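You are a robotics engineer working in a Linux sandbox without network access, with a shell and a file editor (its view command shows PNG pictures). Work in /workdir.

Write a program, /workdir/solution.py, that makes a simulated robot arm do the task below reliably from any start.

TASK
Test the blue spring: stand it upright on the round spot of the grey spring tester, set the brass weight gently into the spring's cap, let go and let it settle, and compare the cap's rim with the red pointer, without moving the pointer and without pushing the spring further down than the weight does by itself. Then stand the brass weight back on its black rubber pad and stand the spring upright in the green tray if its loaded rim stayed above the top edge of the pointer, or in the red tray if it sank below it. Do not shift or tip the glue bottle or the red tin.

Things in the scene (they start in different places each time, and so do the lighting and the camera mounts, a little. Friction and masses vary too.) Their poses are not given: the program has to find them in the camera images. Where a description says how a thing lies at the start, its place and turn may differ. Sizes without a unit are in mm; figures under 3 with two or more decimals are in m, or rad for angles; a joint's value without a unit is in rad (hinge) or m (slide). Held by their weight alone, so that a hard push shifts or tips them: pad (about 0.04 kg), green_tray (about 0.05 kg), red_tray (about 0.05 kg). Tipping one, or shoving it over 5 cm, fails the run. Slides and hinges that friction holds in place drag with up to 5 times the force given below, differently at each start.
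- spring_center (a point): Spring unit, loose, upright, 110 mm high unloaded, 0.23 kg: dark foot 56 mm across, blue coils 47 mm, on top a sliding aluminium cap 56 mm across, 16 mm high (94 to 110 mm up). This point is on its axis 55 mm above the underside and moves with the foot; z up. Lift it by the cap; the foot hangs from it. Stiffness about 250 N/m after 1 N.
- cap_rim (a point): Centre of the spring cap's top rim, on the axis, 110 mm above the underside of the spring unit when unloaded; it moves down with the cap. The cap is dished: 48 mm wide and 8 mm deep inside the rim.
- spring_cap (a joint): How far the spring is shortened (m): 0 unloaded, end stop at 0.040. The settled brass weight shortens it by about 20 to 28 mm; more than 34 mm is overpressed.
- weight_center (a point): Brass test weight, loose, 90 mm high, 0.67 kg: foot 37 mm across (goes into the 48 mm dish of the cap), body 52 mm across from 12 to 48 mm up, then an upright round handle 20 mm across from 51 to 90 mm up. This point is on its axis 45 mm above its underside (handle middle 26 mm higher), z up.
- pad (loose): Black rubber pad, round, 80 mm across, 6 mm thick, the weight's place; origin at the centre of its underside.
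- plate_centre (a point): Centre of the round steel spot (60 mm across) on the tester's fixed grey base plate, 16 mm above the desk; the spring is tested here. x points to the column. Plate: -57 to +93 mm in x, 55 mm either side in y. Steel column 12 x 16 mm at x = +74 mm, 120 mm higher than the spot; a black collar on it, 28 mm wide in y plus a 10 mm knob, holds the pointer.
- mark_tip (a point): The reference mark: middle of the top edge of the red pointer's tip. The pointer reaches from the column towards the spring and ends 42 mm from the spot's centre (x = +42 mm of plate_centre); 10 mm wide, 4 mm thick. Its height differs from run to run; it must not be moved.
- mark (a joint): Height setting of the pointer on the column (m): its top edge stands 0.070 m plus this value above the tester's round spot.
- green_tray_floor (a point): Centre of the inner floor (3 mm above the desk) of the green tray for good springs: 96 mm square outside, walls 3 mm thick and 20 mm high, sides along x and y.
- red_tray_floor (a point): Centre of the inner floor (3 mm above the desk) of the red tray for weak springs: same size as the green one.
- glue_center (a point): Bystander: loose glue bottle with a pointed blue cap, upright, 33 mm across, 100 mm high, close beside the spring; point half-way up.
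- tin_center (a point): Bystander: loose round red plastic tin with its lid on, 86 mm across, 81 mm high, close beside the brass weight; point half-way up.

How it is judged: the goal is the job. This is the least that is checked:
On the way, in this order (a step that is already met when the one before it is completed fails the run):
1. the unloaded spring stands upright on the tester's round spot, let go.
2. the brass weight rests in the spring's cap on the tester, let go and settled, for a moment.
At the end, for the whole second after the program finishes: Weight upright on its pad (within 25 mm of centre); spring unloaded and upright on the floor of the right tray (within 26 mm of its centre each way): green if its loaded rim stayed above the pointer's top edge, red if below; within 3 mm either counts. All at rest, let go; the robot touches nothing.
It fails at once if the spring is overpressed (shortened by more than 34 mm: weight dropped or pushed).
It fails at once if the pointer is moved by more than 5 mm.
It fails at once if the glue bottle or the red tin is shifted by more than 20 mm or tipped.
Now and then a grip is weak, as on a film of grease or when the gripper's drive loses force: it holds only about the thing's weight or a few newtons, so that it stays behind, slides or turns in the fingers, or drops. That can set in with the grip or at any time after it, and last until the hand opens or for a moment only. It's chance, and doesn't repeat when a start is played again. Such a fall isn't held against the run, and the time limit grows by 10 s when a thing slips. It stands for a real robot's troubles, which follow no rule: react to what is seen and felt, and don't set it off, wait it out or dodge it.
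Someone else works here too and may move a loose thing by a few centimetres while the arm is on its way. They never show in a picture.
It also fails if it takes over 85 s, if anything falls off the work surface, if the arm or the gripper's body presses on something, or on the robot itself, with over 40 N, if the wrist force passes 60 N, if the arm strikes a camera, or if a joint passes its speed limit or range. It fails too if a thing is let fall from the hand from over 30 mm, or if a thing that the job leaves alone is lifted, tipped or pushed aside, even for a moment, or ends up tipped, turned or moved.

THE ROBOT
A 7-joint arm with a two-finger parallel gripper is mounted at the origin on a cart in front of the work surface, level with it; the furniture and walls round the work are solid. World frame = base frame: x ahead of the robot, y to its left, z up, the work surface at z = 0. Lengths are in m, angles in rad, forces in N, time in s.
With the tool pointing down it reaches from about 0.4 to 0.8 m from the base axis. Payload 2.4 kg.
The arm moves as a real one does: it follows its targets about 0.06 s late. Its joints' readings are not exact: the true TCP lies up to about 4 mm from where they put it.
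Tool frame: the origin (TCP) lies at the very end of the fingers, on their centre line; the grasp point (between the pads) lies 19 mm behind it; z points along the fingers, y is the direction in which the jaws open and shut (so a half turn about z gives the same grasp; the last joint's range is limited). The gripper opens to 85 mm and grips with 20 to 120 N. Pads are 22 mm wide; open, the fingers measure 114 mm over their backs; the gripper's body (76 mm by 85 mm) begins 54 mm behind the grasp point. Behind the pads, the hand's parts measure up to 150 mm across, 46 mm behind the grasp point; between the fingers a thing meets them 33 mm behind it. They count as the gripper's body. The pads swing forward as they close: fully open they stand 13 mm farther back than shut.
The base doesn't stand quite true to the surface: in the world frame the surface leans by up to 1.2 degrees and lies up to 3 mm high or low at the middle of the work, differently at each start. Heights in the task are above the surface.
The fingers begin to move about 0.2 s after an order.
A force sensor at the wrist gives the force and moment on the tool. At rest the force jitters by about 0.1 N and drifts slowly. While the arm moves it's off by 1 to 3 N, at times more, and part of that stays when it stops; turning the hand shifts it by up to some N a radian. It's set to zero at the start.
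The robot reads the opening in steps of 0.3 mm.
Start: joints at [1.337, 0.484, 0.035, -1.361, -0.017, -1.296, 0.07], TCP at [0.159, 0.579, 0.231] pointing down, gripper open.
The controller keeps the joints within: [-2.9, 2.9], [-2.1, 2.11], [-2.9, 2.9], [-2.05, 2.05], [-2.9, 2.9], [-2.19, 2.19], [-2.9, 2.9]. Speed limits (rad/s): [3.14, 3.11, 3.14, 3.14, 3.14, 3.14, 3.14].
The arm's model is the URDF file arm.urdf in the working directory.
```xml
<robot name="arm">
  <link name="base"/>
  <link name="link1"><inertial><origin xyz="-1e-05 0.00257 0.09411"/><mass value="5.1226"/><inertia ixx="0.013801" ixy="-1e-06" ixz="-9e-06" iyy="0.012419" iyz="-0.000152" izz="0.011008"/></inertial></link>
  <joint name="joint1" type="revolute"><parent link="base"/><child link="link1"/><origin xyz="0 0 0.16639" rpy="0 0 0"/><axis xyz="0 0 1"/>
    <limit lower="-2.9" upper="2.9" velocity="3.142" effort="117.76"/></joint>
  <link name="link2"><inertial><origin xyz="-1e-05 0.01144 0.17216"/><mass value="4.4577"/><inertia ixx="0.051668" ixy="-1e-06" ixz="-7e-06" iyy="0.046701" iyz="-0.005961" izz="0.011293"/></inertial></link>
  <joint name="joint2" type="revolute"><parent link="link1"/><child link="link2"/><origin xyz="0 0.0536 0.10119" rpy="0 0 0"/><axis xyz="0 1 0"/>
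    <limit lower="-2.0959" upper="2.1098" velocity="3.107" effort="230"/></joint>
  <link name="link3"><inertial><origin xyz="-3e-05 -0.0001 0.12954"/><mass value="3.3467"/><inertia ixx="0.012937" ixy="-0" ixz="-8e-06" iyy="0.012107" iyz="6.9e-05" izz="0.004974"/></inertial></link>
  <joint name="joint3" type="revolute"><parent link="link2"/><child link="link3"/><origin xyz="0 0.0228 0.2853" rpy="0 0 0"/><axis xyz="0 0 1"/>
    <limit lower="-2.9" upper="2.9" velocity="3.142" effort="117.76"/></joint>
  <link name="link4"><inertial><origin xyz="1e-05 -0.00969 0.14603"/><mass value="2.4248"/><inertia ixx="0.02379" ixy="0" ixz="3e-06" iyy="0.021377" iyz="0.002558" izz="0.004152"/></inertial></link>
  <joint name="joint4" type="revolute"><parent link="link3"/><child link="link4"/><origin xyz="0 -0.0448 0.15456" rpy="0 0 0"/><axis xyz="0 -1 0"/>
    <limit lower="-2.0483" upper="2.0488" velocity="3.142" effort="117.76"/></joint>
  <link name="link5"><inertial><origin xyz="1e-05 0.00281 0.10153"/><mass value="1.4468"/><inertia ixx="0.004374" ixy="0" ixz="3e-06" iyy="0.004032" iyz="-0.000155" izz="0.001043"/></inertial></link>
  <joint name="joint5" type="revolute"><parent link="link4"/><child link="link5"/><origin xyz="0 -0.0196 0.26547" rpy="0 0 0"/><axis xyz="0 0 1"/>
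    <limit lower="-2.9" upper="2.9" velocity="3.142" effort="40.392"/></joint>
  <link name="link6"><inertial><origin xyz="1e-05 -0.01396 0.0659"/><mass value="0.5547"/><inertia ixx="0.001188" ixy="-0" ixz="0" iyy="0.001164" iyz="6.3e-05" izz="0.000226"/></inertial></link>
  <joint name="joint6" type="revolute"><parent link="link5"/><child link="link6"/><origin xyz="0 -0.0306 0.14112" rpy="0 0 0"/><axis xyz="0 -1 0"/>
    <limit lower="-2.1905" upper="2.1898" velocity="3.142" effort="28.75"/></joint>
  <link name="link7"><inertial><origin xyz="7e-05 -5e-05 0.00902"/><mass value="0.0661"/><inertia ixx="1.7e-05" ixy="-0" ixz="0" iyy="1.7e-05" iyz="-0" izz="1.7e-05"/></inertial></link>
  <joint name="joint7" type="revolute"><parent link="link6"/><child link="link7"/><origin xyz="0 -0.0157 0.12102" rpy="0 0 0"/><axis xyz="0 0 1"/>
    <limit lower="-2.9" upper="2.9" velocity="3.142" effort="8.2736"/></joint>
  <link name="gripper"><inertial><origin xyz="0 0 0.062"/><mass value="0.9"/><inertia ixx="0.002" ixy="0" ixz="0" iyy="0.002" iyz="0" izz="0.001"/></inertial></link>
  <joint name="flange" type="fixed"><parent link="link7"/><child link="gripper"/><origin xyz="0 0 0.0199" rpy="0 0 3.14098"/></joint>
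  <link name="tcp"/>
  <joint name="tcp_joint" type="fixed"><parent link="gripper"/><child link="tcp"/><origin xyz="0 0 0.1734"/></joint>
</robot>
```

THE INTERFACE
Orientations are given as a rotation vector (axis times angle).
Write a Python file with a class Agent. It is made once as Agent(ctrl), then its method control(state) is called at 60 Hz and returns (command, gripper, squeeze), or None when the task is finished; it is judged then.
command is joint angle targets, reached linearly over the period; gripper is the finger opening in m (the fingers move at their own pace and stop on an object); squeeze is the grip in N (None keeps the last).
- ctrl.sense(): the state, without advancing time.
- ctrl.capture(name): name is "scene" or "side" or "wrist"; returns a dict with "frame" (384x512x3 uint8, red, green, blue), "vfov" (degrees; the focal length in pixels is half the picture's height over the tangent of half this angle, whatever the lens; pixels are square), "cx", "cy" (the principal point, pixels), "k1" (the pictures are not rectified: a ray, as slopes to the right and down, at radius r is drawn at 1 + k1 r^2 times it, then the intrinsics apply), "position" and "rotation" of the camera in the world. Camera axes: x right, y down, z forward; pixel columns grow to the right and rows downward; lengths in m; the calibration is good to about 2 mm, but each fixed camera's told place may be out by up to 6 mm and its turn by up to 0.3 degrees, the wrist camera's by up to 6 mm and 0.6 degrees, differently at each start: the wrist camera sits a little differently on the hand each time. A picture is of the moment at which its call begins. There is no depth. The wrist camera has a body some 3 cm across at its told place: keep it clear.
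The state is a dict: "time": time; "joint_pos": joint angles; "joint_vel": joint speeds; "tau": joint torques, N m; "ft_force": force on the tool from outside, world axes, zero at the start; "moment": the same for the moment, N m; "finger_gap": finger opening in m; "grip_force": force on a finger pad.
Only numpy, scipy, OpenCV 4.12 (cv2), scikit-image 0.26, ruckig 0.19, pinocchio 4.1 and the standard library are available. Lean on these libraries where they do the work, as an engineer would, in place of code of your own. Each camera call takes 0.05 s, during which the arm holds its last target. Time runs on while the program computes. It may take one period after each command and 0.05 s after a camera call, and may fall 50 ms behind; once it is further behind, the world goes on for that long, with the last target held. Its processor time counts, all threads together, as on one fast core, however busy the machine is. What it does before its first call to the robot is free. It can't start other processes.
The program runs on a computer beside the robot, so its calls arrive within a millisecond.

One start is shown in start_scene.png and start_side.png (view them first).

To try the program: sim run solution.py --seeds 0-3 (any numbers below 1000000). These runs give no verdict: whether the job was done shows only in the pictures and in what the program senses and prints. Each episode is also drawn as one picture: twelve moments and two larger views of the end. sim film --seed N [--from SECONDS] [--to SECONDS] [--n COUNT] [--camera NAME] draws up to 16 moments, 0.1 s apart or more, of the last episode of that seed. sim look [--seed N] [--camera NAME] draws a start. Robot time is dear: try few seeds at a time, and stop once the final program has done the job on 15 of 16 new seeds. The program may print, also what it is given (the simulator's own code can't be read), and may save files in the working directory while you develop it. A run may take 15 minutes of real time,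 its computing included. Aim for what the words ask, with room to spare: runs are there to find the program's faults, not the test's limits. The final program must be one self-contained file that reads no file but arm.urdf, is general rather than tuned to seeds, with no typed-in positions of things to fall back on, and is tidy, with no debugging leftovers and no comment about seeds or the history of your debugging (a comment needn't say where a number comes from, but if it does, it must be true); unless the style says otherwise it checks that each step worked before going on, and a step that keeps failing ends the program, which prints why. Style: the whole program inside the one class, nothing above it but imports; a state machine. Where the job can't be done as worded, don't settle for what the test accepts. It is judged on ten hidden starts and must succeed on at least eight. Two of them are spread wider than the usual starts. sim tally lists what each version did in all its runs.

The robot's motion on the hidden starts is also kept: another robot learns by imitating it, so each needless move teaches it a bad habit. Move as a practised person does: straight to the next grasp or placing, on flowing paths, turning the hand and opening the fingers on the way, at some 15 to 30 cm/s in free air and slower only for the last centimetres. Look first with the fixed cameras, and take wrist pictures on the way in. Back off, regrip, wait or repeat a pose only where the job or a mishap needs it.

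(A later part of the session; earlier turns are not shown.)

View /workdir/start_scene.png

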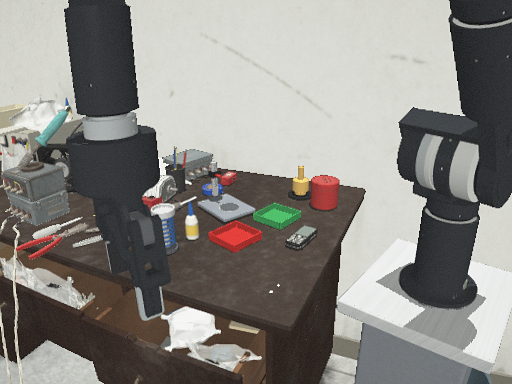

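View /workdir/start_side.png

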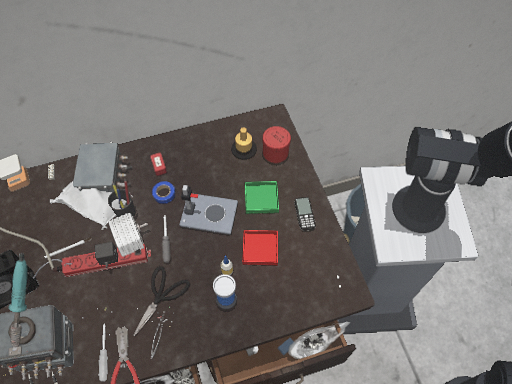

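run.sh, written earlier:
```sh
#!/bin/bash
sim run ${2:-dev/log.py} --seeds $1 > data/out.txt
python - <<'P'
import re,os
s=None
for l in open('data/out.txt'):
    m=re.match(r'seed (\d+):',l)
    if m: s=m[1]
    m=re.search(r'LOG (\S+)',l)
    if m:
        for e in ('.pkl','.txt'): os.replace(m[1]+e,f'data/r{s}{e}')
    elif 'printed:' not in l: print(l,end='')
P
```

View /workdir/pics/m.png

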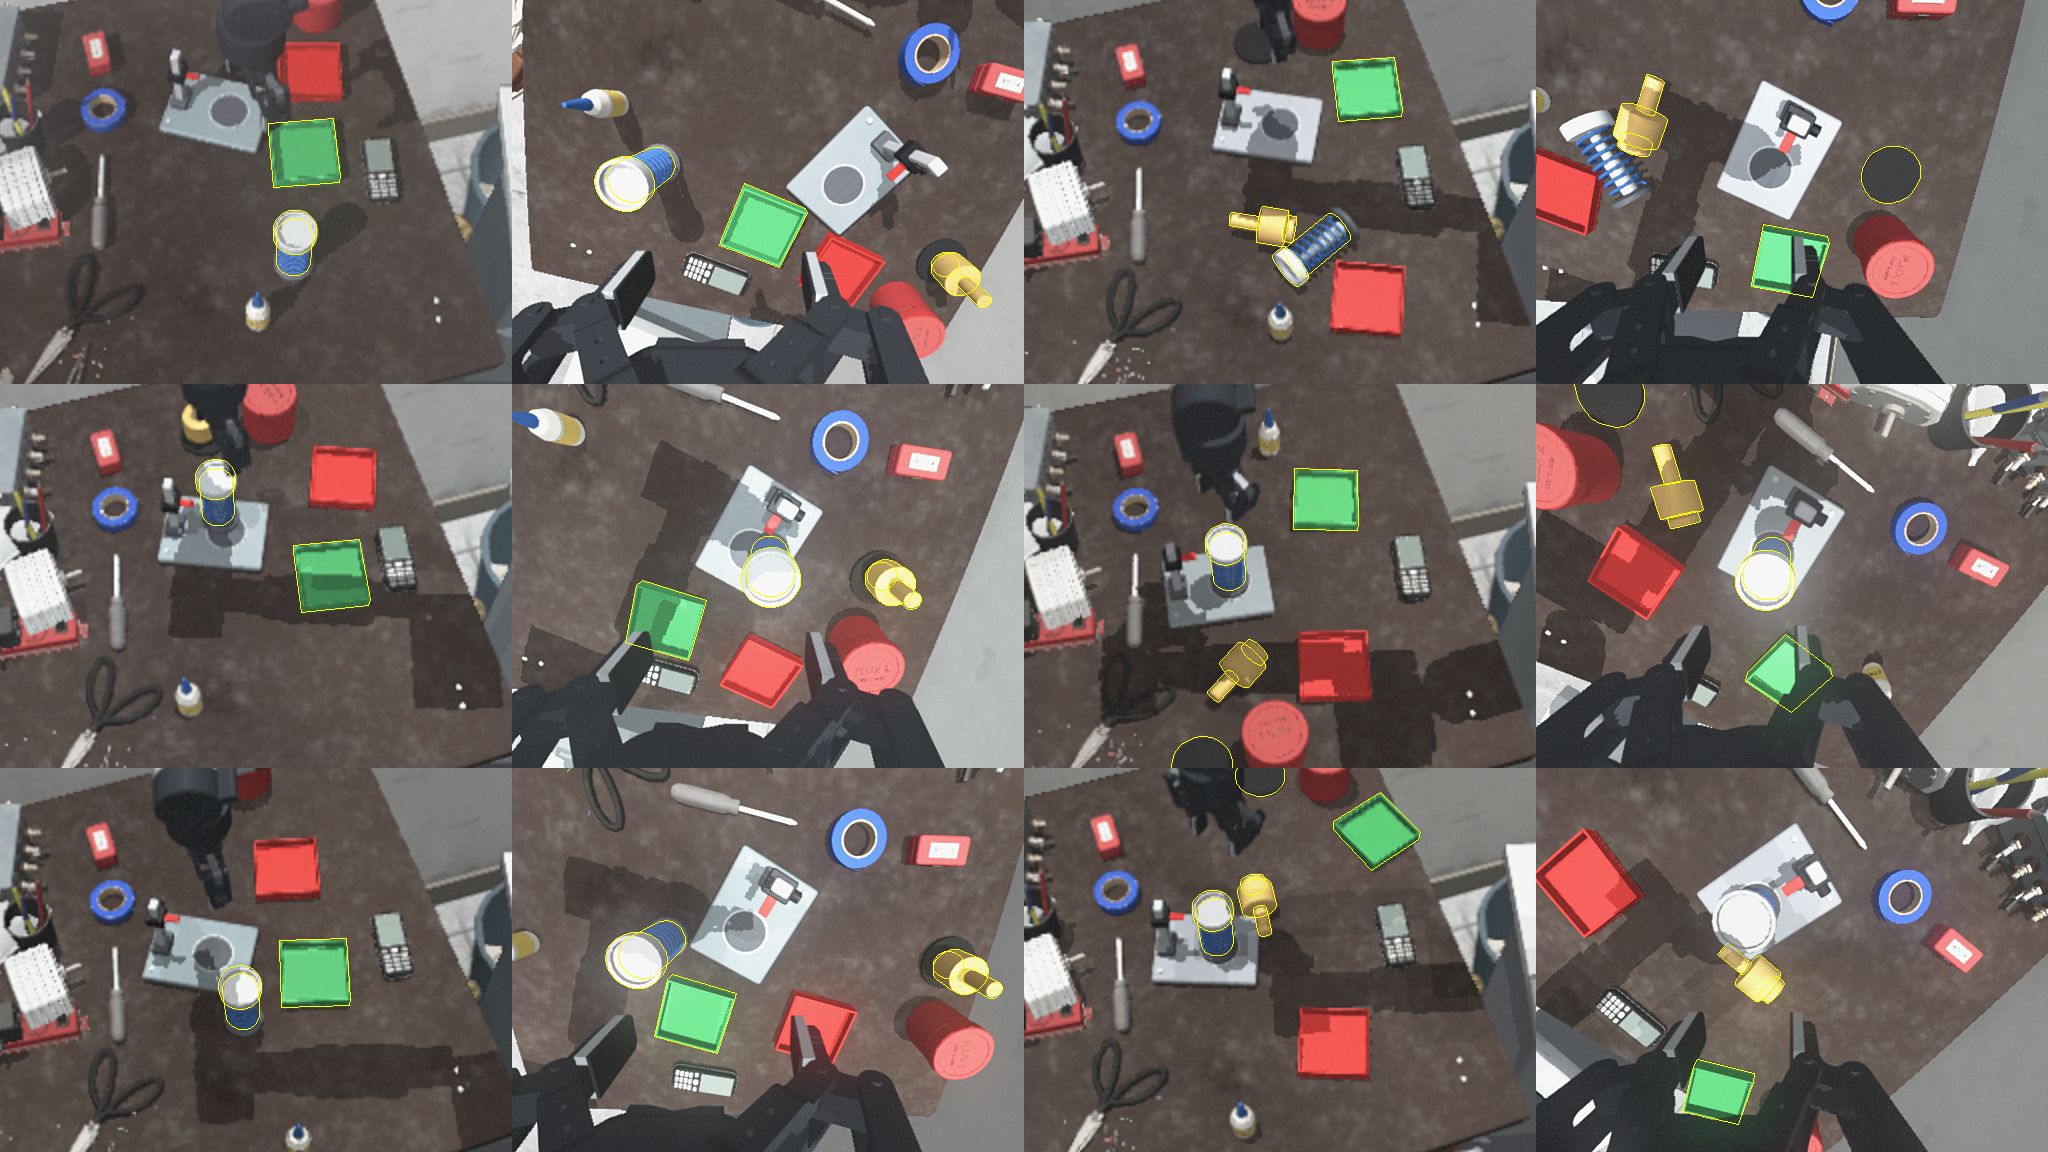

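```bash
cd /workdir && cat -n solution.py | sed -n 1,480p
```

```bash
cd /workdir && cat -n solution.py | sed -n 480,1100p
```

```bash
cd /workdir && for f in dev/ed.py dev/run.sh dev/log.py dev/drop.py dev/rep.py dev/t8.py dev/sheet.py; do echo "### $f"; cat $f; done; sim tally
```

```text
     1	from collections import Counter, defaultdict, deque
     2	from itertools import product
     3	from types import SimpleNamespace
     4	
     5	import cv2
     6	import numpy as np
     7	import pinocchio as pin
     8	import ruckig
     9	from scipy.stats import siegelslopes
    10	
    11	
    12	class Agent:
    13	    """Tests the spring with the brass weight and sorts it into a tray.
    14	
    15	    A state machine: each state is a generator method `state_<name>` that yields once per control
    16	    period and returns the name of the next state. `plan` picks the next job from where things
    17	    were last seen, so every mishap leads back to it. A thing's place is the centre of its underside.
    18	    """
    19	
    20	    DT = 1 / 60
    21	    SPEED, CLIMB, TURN_RATE = .25, .18, 1.2
    22	    CLEARANCE = .015            # height kept above whatever is passed over
    23	    CLUTTER = .022              # height of the trays and other flat things on the desk
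    24	    WALL_SETBACK = .015         # the wall stands at least this far behind the desk's edge
    25	    HIGH = .26                  # TCP height at which the hand may swing a thing round
    26	    TRIES = 5
    27	
    28	    DISH_DEPTH, POINTER_X = .008, .042
    29	    # width gripped, finger opening, squeeze, TCP height for the grip, middle of the gripped part,
    30	    # full height, radius when lying, weight in N, speed of setting down
    31	    GRIPS = {"spring": SimpleNamespace(width=.056, opening=.085, squeeze=50, level=.082, middle=.102,
    32	                                       height=.110, radius=.028, load=2.26, creep=.022),
    33	             "weight": SimpleNamespace(width=.020, opening=.050, squeeze=70, level=.056, middle=.075,
    34	                                       height=.090, radius=.026, load=6.57, creep=.014)}
    35	    # height of the surface that is stood on, and how far from its centre still counts as on it
    36	    SEATS = {"tester": (.016, .006), "spring": (.102, .007), "pad": (.006, .015),
    37	             "red tray": (.003, .018), "green tray": (.003, .018)}
    38	    # upright cylinders to keep clear of: x and z of the top in the thing's frame, radius
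    39	    BULK = {"spring": [(0, .025, .028), (0, .065, .028), (0, .110, .028)],
    40	            "weight": [(0, .020, .026), (0, .048, .026), (0, .090, .010)],
    41	            "tin": [(0, .081, .043)],
    42	            "glue": [(0, .068, .0165), (0, .100, .008)],
    43	            "tester": [(.049, .120, .007), (.074, .136, .021)]}
    44	
    45	    def __init__(self, ctrl):
    46	        cv2.setNumThreads(1)
    47	        self.ctrl = ctrl
    48	        self.model = pin.buildModelFromUrdf("arm.urdf")
    49	        self.data = self.model.createData()
    50	        self.tcp_frame = self.model.getFrameId("tcp")
    51	        self.build_shapes()
    52	
    53	        self.across = self.axes(acceleration=[.9, .9, 4, 3], jerk=[5, 5, 22, 15])     # x, y, yaw, pitch
    54	        self.upward = self.axes(acceleration=[.9], jerk=[7])                              # z
    55	        self.q = self.sensed = self.pose = None
    56	        self.opening, self.squeeze, self.lead = .085, 50, 0
    57	        self.forces, self.tare = deque(maxlen=4), np.zeros(3)
    58	
    59	        self.at, self.turned = {}, defaultdict(lambda: np.eye(3))
    60	        self.wall = None
    61	        self.camera_shift = np.zeros(3)
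    62	        self.thing = self.place = self.seat = None
    63	        self.hang = None                        # the held thing's place in the tool frame
    64	        self.grip = None                        # finger gap and pad force when the hold was last seen
    65	        self.sightings = []                     # rays to the pointer, from the tester's place
    66	        self.tray = None                        # the test's verdict
    67	        self.attempts = Counter()
    68	        self.state, self.running = "survey", self.state_survey()
    69	
    70	    def control(self, state):
    71	        self.sensed, self.pose = state, self.forward(state["joint_pos"])
    72	        self.forces.append(np.array(state["ft_force"]))
    73	        if self.q is None:
    74	            self.q = np.array(state["joint_pos"], float)
    75	            x, y, z = self.pose.translation
    76	            self.across.input.current_position = [x, y, self.heading(self.pose.rotation), 0]
    77	            self.upward.input.current_position = [z]
    78	            self.halt()
    79	        while self.state:
    80	            try:
    81	                next(self.running)
    82	                return self.next_joints(), self.opening, self.squeeze
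    83	            except StopIteration as end:
    84	                self.state = end.value
    85	                self.running = self.state and getattr(self, "state_" + self.state)()
    86	        return None
    87	
    88	    # ------------------------------------------------------------------ states
    89	
    90	    def state_survey(self):
    91	        """Find everything with the side camera, and the wrist camera's true place from the finger pads."""
    92	        side = self.view(self.ctrl.capture("side"))
    93	        for name in ("spring", "weight", "tin", "red tray", "green tray", "tester"):
    94	            score, p, R = self.scan(side, name)[0]
    95	            if score < .45:
    96	                yield from self.wait(.3)
    97	                return "survey" if self.may_try("survey") else self.give_up(f"cannot find the {name}")
    98	            fit = self.fit(side, self.edges[name], p, R, self.freedom(name, R, level=True), (3, 2, 2))
    99	            self.at[name], self.turned[name] = fit.p, self.spin(self.heading(fit.R))
   100	        self.at["glue"] = self.match(side, self.shapes["glue"], self.at["spring"], np.eye(3), .13)[1]
   101	        self.at["pad"] = self.at["weight"].copy()
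   102	        self.at["weight"][2] += self.SEATS["pad"][0]
   103	        self.wall = self.find_wall(side)
   104	        self.calibrate(self.view(self.ctrl.capture("wrist")))
   105	        return "plan"
   106	
   107	    def state_plan(self):
   108	        """Pick the next job from what stands where."""
   109	        yield from ()
   110	        loaded = self.stands_on("weight", "spring")
   111	        fallen = [name for name in self.GRIPS if self.is_lying(self.turned[name])]
   112	        if fallen:
   113	            job = ("weight", "pad") if "weight" in fallen else ("spring", self.tray or "tester")
   114	        elif self.tray is None:
   115	            if not self.stands_on("spring", "tester"):
   116	                job = ("weight", "pad") if loaded else ("spring", "tester")
   117	            elif loaded:
   118	                return "compare"
   119	            else:
   120	                job = ("weight", "spring")
   121	        elif not self.stands_on("weight", "pad"):
   122	            job = ("weight", "pad")
   123	        elif not self.stands_on("spring", self.tray):
   124	            job = ("spring", self.tray)
   125	        else:
   126	            return "finish"
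   127	        self.thing, self.place = job
   128	        if not self.may_try(job):
   129	            return self.give_up(f"cannot get the {self.thing} onto the {self.place}")
   130	        return "right" if fallen else "approach"
   131	
   132	    def state_approach(self):
   133	        """Bring the open hand over the thing, correcting the aim from wrist pictures."""
   134	        name, grip = self.thing, self.GRIPS[self.thing]
   135	        self.opening = max(self.opening, grip.opening)
   136	        if self.is_around(name):
   137	            return "grasp"
   138	        seen = False
   139	
   140	        def aim():
   141	            p = self.at[name]
   142	            return p + [0, 0, grip.height + .012], self.best_yaw(p + [0, 0, grip.level], name)
   143	
   144	        def look(near):
   145	            nonlocal seen
   146	            view = yield from self.wrist_view()
   147	            seen = self.locate(view, name)
   148	            if not near:
   149	                self.locate(view, "glue" if name == "spring" else "tin")
   150	            return seen
   151	
   152	        yield from self.travel(aim, look, grip.opening)
   153	        return "grasp" if seen else self.lost("is not where it was")
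   154	
   155	    def state_grasp(self):
   156	        """Go down around the thing and close the fingers on it."""
   157	        name, grip = self.thing, self.GRIPS[self.thing]
   158	        level = self.at[name][2] + grip.level
   159	        if self.is_around(name) and abs(self.height() - level) < .004:
   160	            level = self.height()
   161	        if not (yield from self.take_hold(level, .12, grip.squeeze)):
   162	            return self.lost("was missed")
   163	        self.seat = self.at[name].copy()
   164	        return "lift"
   165	
   166	    def state_lift(self):
   167	        """Start upward and see that the thing comes along; if it lags, put it back for a new grip."""
   168	        start, hang = self.pose.translation[2], self.hang[2]
   169	        self.climb(self.height() + .06, self.CLIMB)
   170	        while self.pose.translation[2] < start + .010 and not self.is_slipping():
   171	            yield
   172	        if not self.is_slipping() and self.check_hold((yield from self.wrist_view())):
   173	            if self.hang[2] < hang + .006 and not self.is_slipping():
   174	                return "carry"
   175	        print(f"{self.sensed['time']:.1f} s: the {self.thing} lags in the fingers")
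   176	        self.halt()
   177	        yield from self.wait(.4)
   178	        if self.has_dropped() or not self.check_hold((yield from self.wrist_view())):
   179	            return self.lost("stayed behind")
   180	        if self.thing == "weight" and self.stands_on("weight", "spring"):
   181	            self.seat = self.at["spring"] + [0, 0, self.SEATS["spring"][0]]
   182	            return "load"
   183	        return "lower"
   184	
   185	    def state_carry(self):
   186	        """Take the thing to just above its place."""
   187	        name, place = self.thing, self.place
   188	        seen = False
   189	
   190	        def aim():
   191	            self.seat = self.at[place] + [0, 0, self.SEATS[place][0]]
   192	            yaw = self.best_yaw(self.seat + [0, 0, self.hang[2]], name)
   193	            tcp = self.seat - self.hand_rotation(self.seat + [0, 0, self.hang[2]], yaw) @ self.hang
   194	            return tcp + [0, 0, .022], yaw
   195	
   196	        def look(near):
   197	            nonlocal seen
   198	            view = yield from self.wrist_view()
   199	            self.check_hold(view)
   200	            seen = self.locate(view, place) or seen
   201	            if place == "tester" or place == "spring" and not near:
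   202	                self.sight_pointer(view)
   203	            return seen
   204	
   205	        if not (yield from self.travel(aim, look)):
   206	            return self.lost("dropped")
   207	        if not seen:
   208	            if not self.may_try("see " + place):
   209	                return self.give_up(f"cannot see the {place}")
   210	            self.halt()
   211	            self.find(self.view(self.ctrl.capture("side")), place)
   212	            return "carry"
   213	        return "load" if place == "spring" else "lower"
   214	
   215	    def state_lower(self):
   216	        """Lower the thing until the surface takes its weight."""
   217	        load = self.GRIPS[self.thing].load
   218	        touch = self.seat[2] - (self.pose.rotation @ self.hang)[2]
   219	        hanging = deque([-load], maxlen=40)
   220	        while True:
   221	            above = self.pose.translation[2] - touch
   222	            self.descend(touch + .005, self.GRIPS[self.thing].creep)
   223	            yield
   224	            if self.has_dropped() or above < -.030:
   225	                return self.lost("found no seat")
   226	            push = self.force()[2]
   227	            rise = push - np.median(hanging)
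   228	            hanging.append(push)
   229	            if rise > (min(.7 * load, 2.5) if above < .010 else load + 4):
   230	                self.halt(self.pose.translation[2] - .0004)
   231	                yield from self.wait(.1)
   232	                if self.force()[2] - np.median(hanging) > .6 * load:
   233	                    return "release"
   234	
   235	    def state_load(self):
   236	        """Lower the weight into the cap until the spring carries nearly all of it."""
   237	        load = self.GRIPS["weight"].load
   238	        touch = self.seat[2] + self.hang[2]
   239	        hanging = deque([-load], maxlen=20)
   240	        while True:
   241	            pressed = touch - self.pose.translation[2]
   242	            if pressed < -.003:
   243	                hanging.append(self.force()[2])
   244	            carried = min(np.median(hanging) + load, 0) - self.force()[2]
   245	            if self.has_dropped():
   246	                return self.lost("dropped")
   247	            if pressed > .025 or carried < (.7 if pressed > .008 else -3):
   248	                break
   249	            self.descend(touch + .008, .024 if carried > 2.5 else .015)
   250	            yield
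   251	        self.halt()
   252	        # Easing the fingers open lets the weight slide the last of the way instead of dropping.
   253	        gap = self.sensed["finger_gap"]
   254	        for self.opening in np.linspace(gap - .0005, gap + .003, 24):
   255	            yield
   256	        return "release"
   257	
   258	    def state_release(self):
   259	        """Open the hand and see where the thing stands."""
   260	        name, grip = self.thing, self.GRIPS[self.thing]
   261	        self.at[name], self.hang = self.pose.act(self.hang), None
   262	        self.opening = grip.opening
   263	        for _ in range(round(1 / self.DT)):
   264	            yield
   265	            if self.sensed["finger_gap"] > grip.width + .020:
   266	                break
   267	        self.tare += self.force()
   268	        if self.is_lying(self.turned[name]):
   269	            self.turned[name] = np.eye(3)
   270	            return "search"
   271	        view = yield from self.wrist_view()
   272	        if not self.locate(view, name):
   273	            return self.lost("is not where it was set down")
   274	        if self.tray is None and self.stands_on(name, "tester"):
   275	            self.sight_pointer(view)
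   276	        return "plan"
   277	
   278	    def state_compare(self):
   279	        """With the weight let go and settled, measure the rim against the pointer."""
   280	        if not self.may_try("compare"):
   281	            return self.give_up("cannot read the loaded rim")
   282	        self.thing, self.place = "weight", "pad"
   283	        if not self.is_around("weight"):
   284	            p = self.at["weight"]
   285	            yield from self.travel(lambda: (p + [0, 0, .11], self.best_yaw(p + [0, 0, .056], "weight")))
   286	        before = self.at["weight"].copy()
   287	        yield from self.wait(.8)
   288	        view = yield from self.wrist_view()
   289	        if not self.locate(view, "weight"):
   290	            return self.lost("is not in the cap")
   291	        self.sight_pointer(view)
   292	        tip, doubt = self.pointer_tip()
   293	        rim = self.at["weight"][2] + self.DISH_DEPTH - self.at["tester"][2]     # the weight stands on the dish's floor
   294	        sag = self.SEATS["tester"][0] + self.GRIPS["spring"].height - rim
   295	        if np.linalg.norm(self.at["weight"] - before) > .002:
   296	            return "compare"
   297	        if not .016 < sag < .033:
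   298	            print("the weight is not seated in the cap")
   299	            self.place = "spring"
   300	            return "approach"
   301	        if doubt > max(.001, abs(rim - tip[2]) / 4):
   302	            return "sight"
   303	        self.tray = "green tray" if rim > tip[2] else "red tray"
   304	        print(f"spring shortened by {sag * 1e3:.1f} mm, rim {(rim - tip[2]) * 1e3:+.1f} mm from the pointer: {self.tray}")
   305	        return "plan"
   306	
   307	    def state_sight(self):
   308	        """Look at the pointer from two sides, when the pictures taken in passing were not enough."""
   309	        R = self.turned["tester"]
   310	        for side in (1, -1):
   311	            goal = self.at["tester"] + R @ [-.03, .07 * side, .21], self.heading(R)
   312	            yield from self.travel(lambda: goal)
   313	            self.sight_pointer((yield from self.wrist_view()))
   314	        return "compare"
   315	
   316	    def state_search(self):
   317	        """Let go, rise, and look for spring and weight, upright or fallen, with wrist and side cameras."""
   318	        self.halt()
   319	        if self.hang is not None:
   320	            self.at[self.thing], self.hang = self.pose.act(self.hang), None
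   321	        self.opening = self.GRIPS[self.thing].opening
   322	        yield from self.wait(.45)
   323	        x, y, yaw, pitch = self.across.input.current_position
   324	        lookout = self.HIGH if abs(pitch) > .01 else .22
   325	        yield from self.move([x, y, lookout, yaw, pitch])
   326	        missing = ["spring", "weight"]
   327	        for shift in ([0, 0], [-.08, 0], [-.08, -.15 * np.sign(y)]):
   328	            yield from self.move([x + shift[0], y + shift[1], lookout, yaw, 0])
   329	            yield from self.wait(.2)
   330	            wrist = yield from self.wrist_view()
   331	            side = self.view(self.ctrl.capture("side"))
   332	            missing = [name for name in missing
   333	                       if not (self.locate(wrist, name) or self.find(wrist, name) or self.find(side, name))]
   334	            if not missing:
   335	                self.locate(wrist, "pad")
   336	                return "plan"
   337	        return self.give_up(f"cannot find the {missing[0]}")
   338	
   339	    def state_right(self):
   340	        """Pick a fallen thing up with the hand aslant and turn it upright on the way to its place."""
   341	        name, grip = self.thing, self.GRIPS[self.thing]
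   342	        self.opening = grip.opening
   343	        centre = self.at[name] + self.turned[name][:, 2] * grip.height / 2
   344	        yaw = self.best_yaw(centre + [0, 0, .15], name)
   345	        yield from self.travel(lambda: (centre + self.spin(yaw) @ [-.04, 0, .15], yaw))
   346	        yield from self.wait(.3)
   347	        if not self.locate((yield from self.wrist_view()), name):
   348	            return self.lost("is not where it fell")
   349	        self.seat = self.at[self.place] + [0, 0, self.SEATS[self.place][0]]
   350	        route = self.righting_route()
   351	        if route is None:
   352	            return self.give_up(f"the fallen {name} lies where the hand cannot right it")
   353	        pick, put = route
   354	        yield from self.move(self.overhead(pick))
   355	        yield from self.move(pick + [0, 0, .045, 0, 0])
   356	        if not (yield from self.take_hold(pick[2], .04, 120)):
   357	            return self.lost("was missed")
   358	        put[:3] = self.seat - self.hand_rotation(put[:3], *put[3:]) @ self.hang
   359	        for waypoint in (self.overhead(pick), self.overhead(put), put + [0, 0, .03, 0, 0]):
   360	            yield from self.move(waypoint)
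   361	            if self.has_dropped():
   362	                return self.lost("dropped")
   363	        return "lower"
   364	
   365	    def state_finish(self):
   366	        """Draw the open hand up, clear of the spring."""
   367	        self.climb(max(self.height(), self.at["spring"][2] + self.GRIPS["spring"].height + .02), self.CLIMB)
   368	        while self.time_left(self.upward) > self.DT:
   369	            yield
   370	        return None
   371	
   372	    def take_hold(self, level, speed, squeeze):
   373	        """Go down to `level` and close the fingers; False if blocked or closed on the wrong width."""
   374	        grip = self.GRIPS[self.thing]
   375	        self.climb(level, speed)
   376	        self.squeeze = squeeze
   377	        while (seconds := self.time_left(self.upward)) > self.DT:
   378	            if np.linalg.norm(self.force()) > 8:
   379	                self.halt(self.pose.translation[2] + .002)
   380	                if self.height() > level + .010:
   381	                    return False
   382	                break
   383	            if seconds < .22:
   384	                self.opening = grip.width - .012
   385	            yield
   386	        self.opening = grip.width - .012
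   387	        for _ in range(round(1.2 / self.DT)):
   388	            yield
   389	            if self.sensed["grip_force"] > 10 or self.sensed["finger_gap"] < grip.width - .008:
   390	                break
   391	        yield from self.wait(.05)
   392	        self.hang = self.pose.actInv(self.at[self.thing]) * [1, 0, 1]
   393	        self.grip = self.sensed["finger_gap"], self.sensed["grip_force"]
   394	        return abs(self.sensed["finger_gap"] - grip.width) < .004
   395	
   396	    def may_try(self, step):
   397	        self.attempts[step] += 1
   398	        return self.attempts[step] <= self.TRIES
   399	
   400	    def lost(self, how):
   401	        print(f"{self.sensed['time']:.1f} s: the {self.thing} {how}")
   402	        return "search"
   403	
   404	    def give_up(self, why):
   405	        print("giving up:", why)
   406	
   407	    # ------------------------------------------------------------------ what is known
   408	
   409	    def stands_on(self, name, place):
   410	        height, slack = self.SEATS[place]
   411	        offset = self.at[name] - self.at[place] - [0, 0, height]
   412	        lowest = -.040 if place == "spring" else -.010
   413	        return np.linalg.norm(offset[:2]) < slack and lowest < offset[2] < .010
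   414	
   415	    @staticmethod
   416	    def is_lying(R):
   417	        return R[2, 2] < .7
   418	
   419	    def is_around(self, name):
   420	        offset = self.pose.translation - self.at[name]
   421	        return np.linalg.norm(offset[:2]) < .004 and offset[2] < self.GRIPS[name].height
   422	
   423	    def force(self):
   424	        return np.mean(self.forces, 0) - self.tare
   425	
   426	    def has_dropped(self):
   427	        return self.hang is not None and self.sensed["finger_gap"] < self.GRIPS[self.thing].width - .006
   428	
   429	    def is_slipping(self):
   430	        """The pads tilt in as a thing slides towards their tips, and a failing drive shows in their force."""
   431	        gap, force = self.grip
   432	        return abs(self.sensed["finger_gap"] - gap) > .0007 or self.sensed["grip_force"] < .75 * force
   433	
   434	    def pointer_tip(self):
   435	        """The pointer's tip from the tester's place, triangulated, and the uncertainty of its height."""
   436	        tip = guess = self.turned["tester"] @ [self.POINTER_X, 0, .1]
   437	        prior, trust = np.diag(1 / np.square([.005, .005, .03])), np.ones(len(self.sightings))
   438	        origins, rays = np.reshape(self.sightings, (-1, 2, 3)).transpose(1, 0, 2)
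   439	        across = (np.eye(3) - rays[:, :, None] * rays[:, None]) / .0004
   440	        for _ in range(4):
   441	            spread = np.linalg.inv(prior + np.einsum("n,nij,njk->ik", trust, across, across))
   442	            tip = spread @ (prior @ guess + np.einsum("n,nij,njk,nk->i", trust, across, across, origins))
   443	            trust = 1 / (1 + np.sum(np.einsum("nij,nj->ni", across, origins - tip) ** 2, 1) / 4)
   444	        return tip, np.sqrt(spread[2, 2])
   445	
   446	    # ------------------------------------------------------------------ paths
   447	
   448	    def travel(self, aim, look=None, opening=None):
   449	        """Flow to the (point, yaw) that `aim` gives, over whatever is in the way; False if the load drops.
   450	
   451	        `look` runs on the way in and again just short of the goal. The fingers go to `opening` on the way.
   452	        """
   453	        start, (goal, yaw) = self.position(), aim()
   454	        looked_far, final_looks = False, 3
   455	        while not self.has_dropped():
   456	            remaining = np.linalg.norm(goal[:2] - self.position()[:2])
   457	            seconds, level = self.steer(start, goal, yaw)
   458	            if opening and (remaining < .02 or np.linalg.norm(self.position()[:2] - start[:2]) > .02):
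   459	                self.opening = opening
   460	            if self.hang is not None and self.is_slipping():
   461	                self.squeeze = 120
   462	                self.check_hold((yield from self.wrist_view()))
   463	                self.grip = self.sensed["finger_gap"], self.sensed["grip_force"]
   464	                goal, yaw = aim()
   465	            elif look and not looked_far and .03 < remaining < .085 and any(self.across.input.current_velocity):
   466	                looked_far = True
   467	                yield from look(False)
   468	                goal, yaw = aim()
   469	            elif seconds < .2 and abs(self.height() - level) < .015:
   470	                if not look or not final_looks:
   471	                    return True
   472	                final_looks -= 1
   473	                old = goal
   474	                seen = yield from look(True)
   475	                goal, yaw = aim()
   476	                if not seen:
   477	                    yield from self.wait(.2)
   478	                elif np.linalg.norm(goal[:2] - old[:2]) < .004:
   479	                    final_looks = 0
   480	            else:
```

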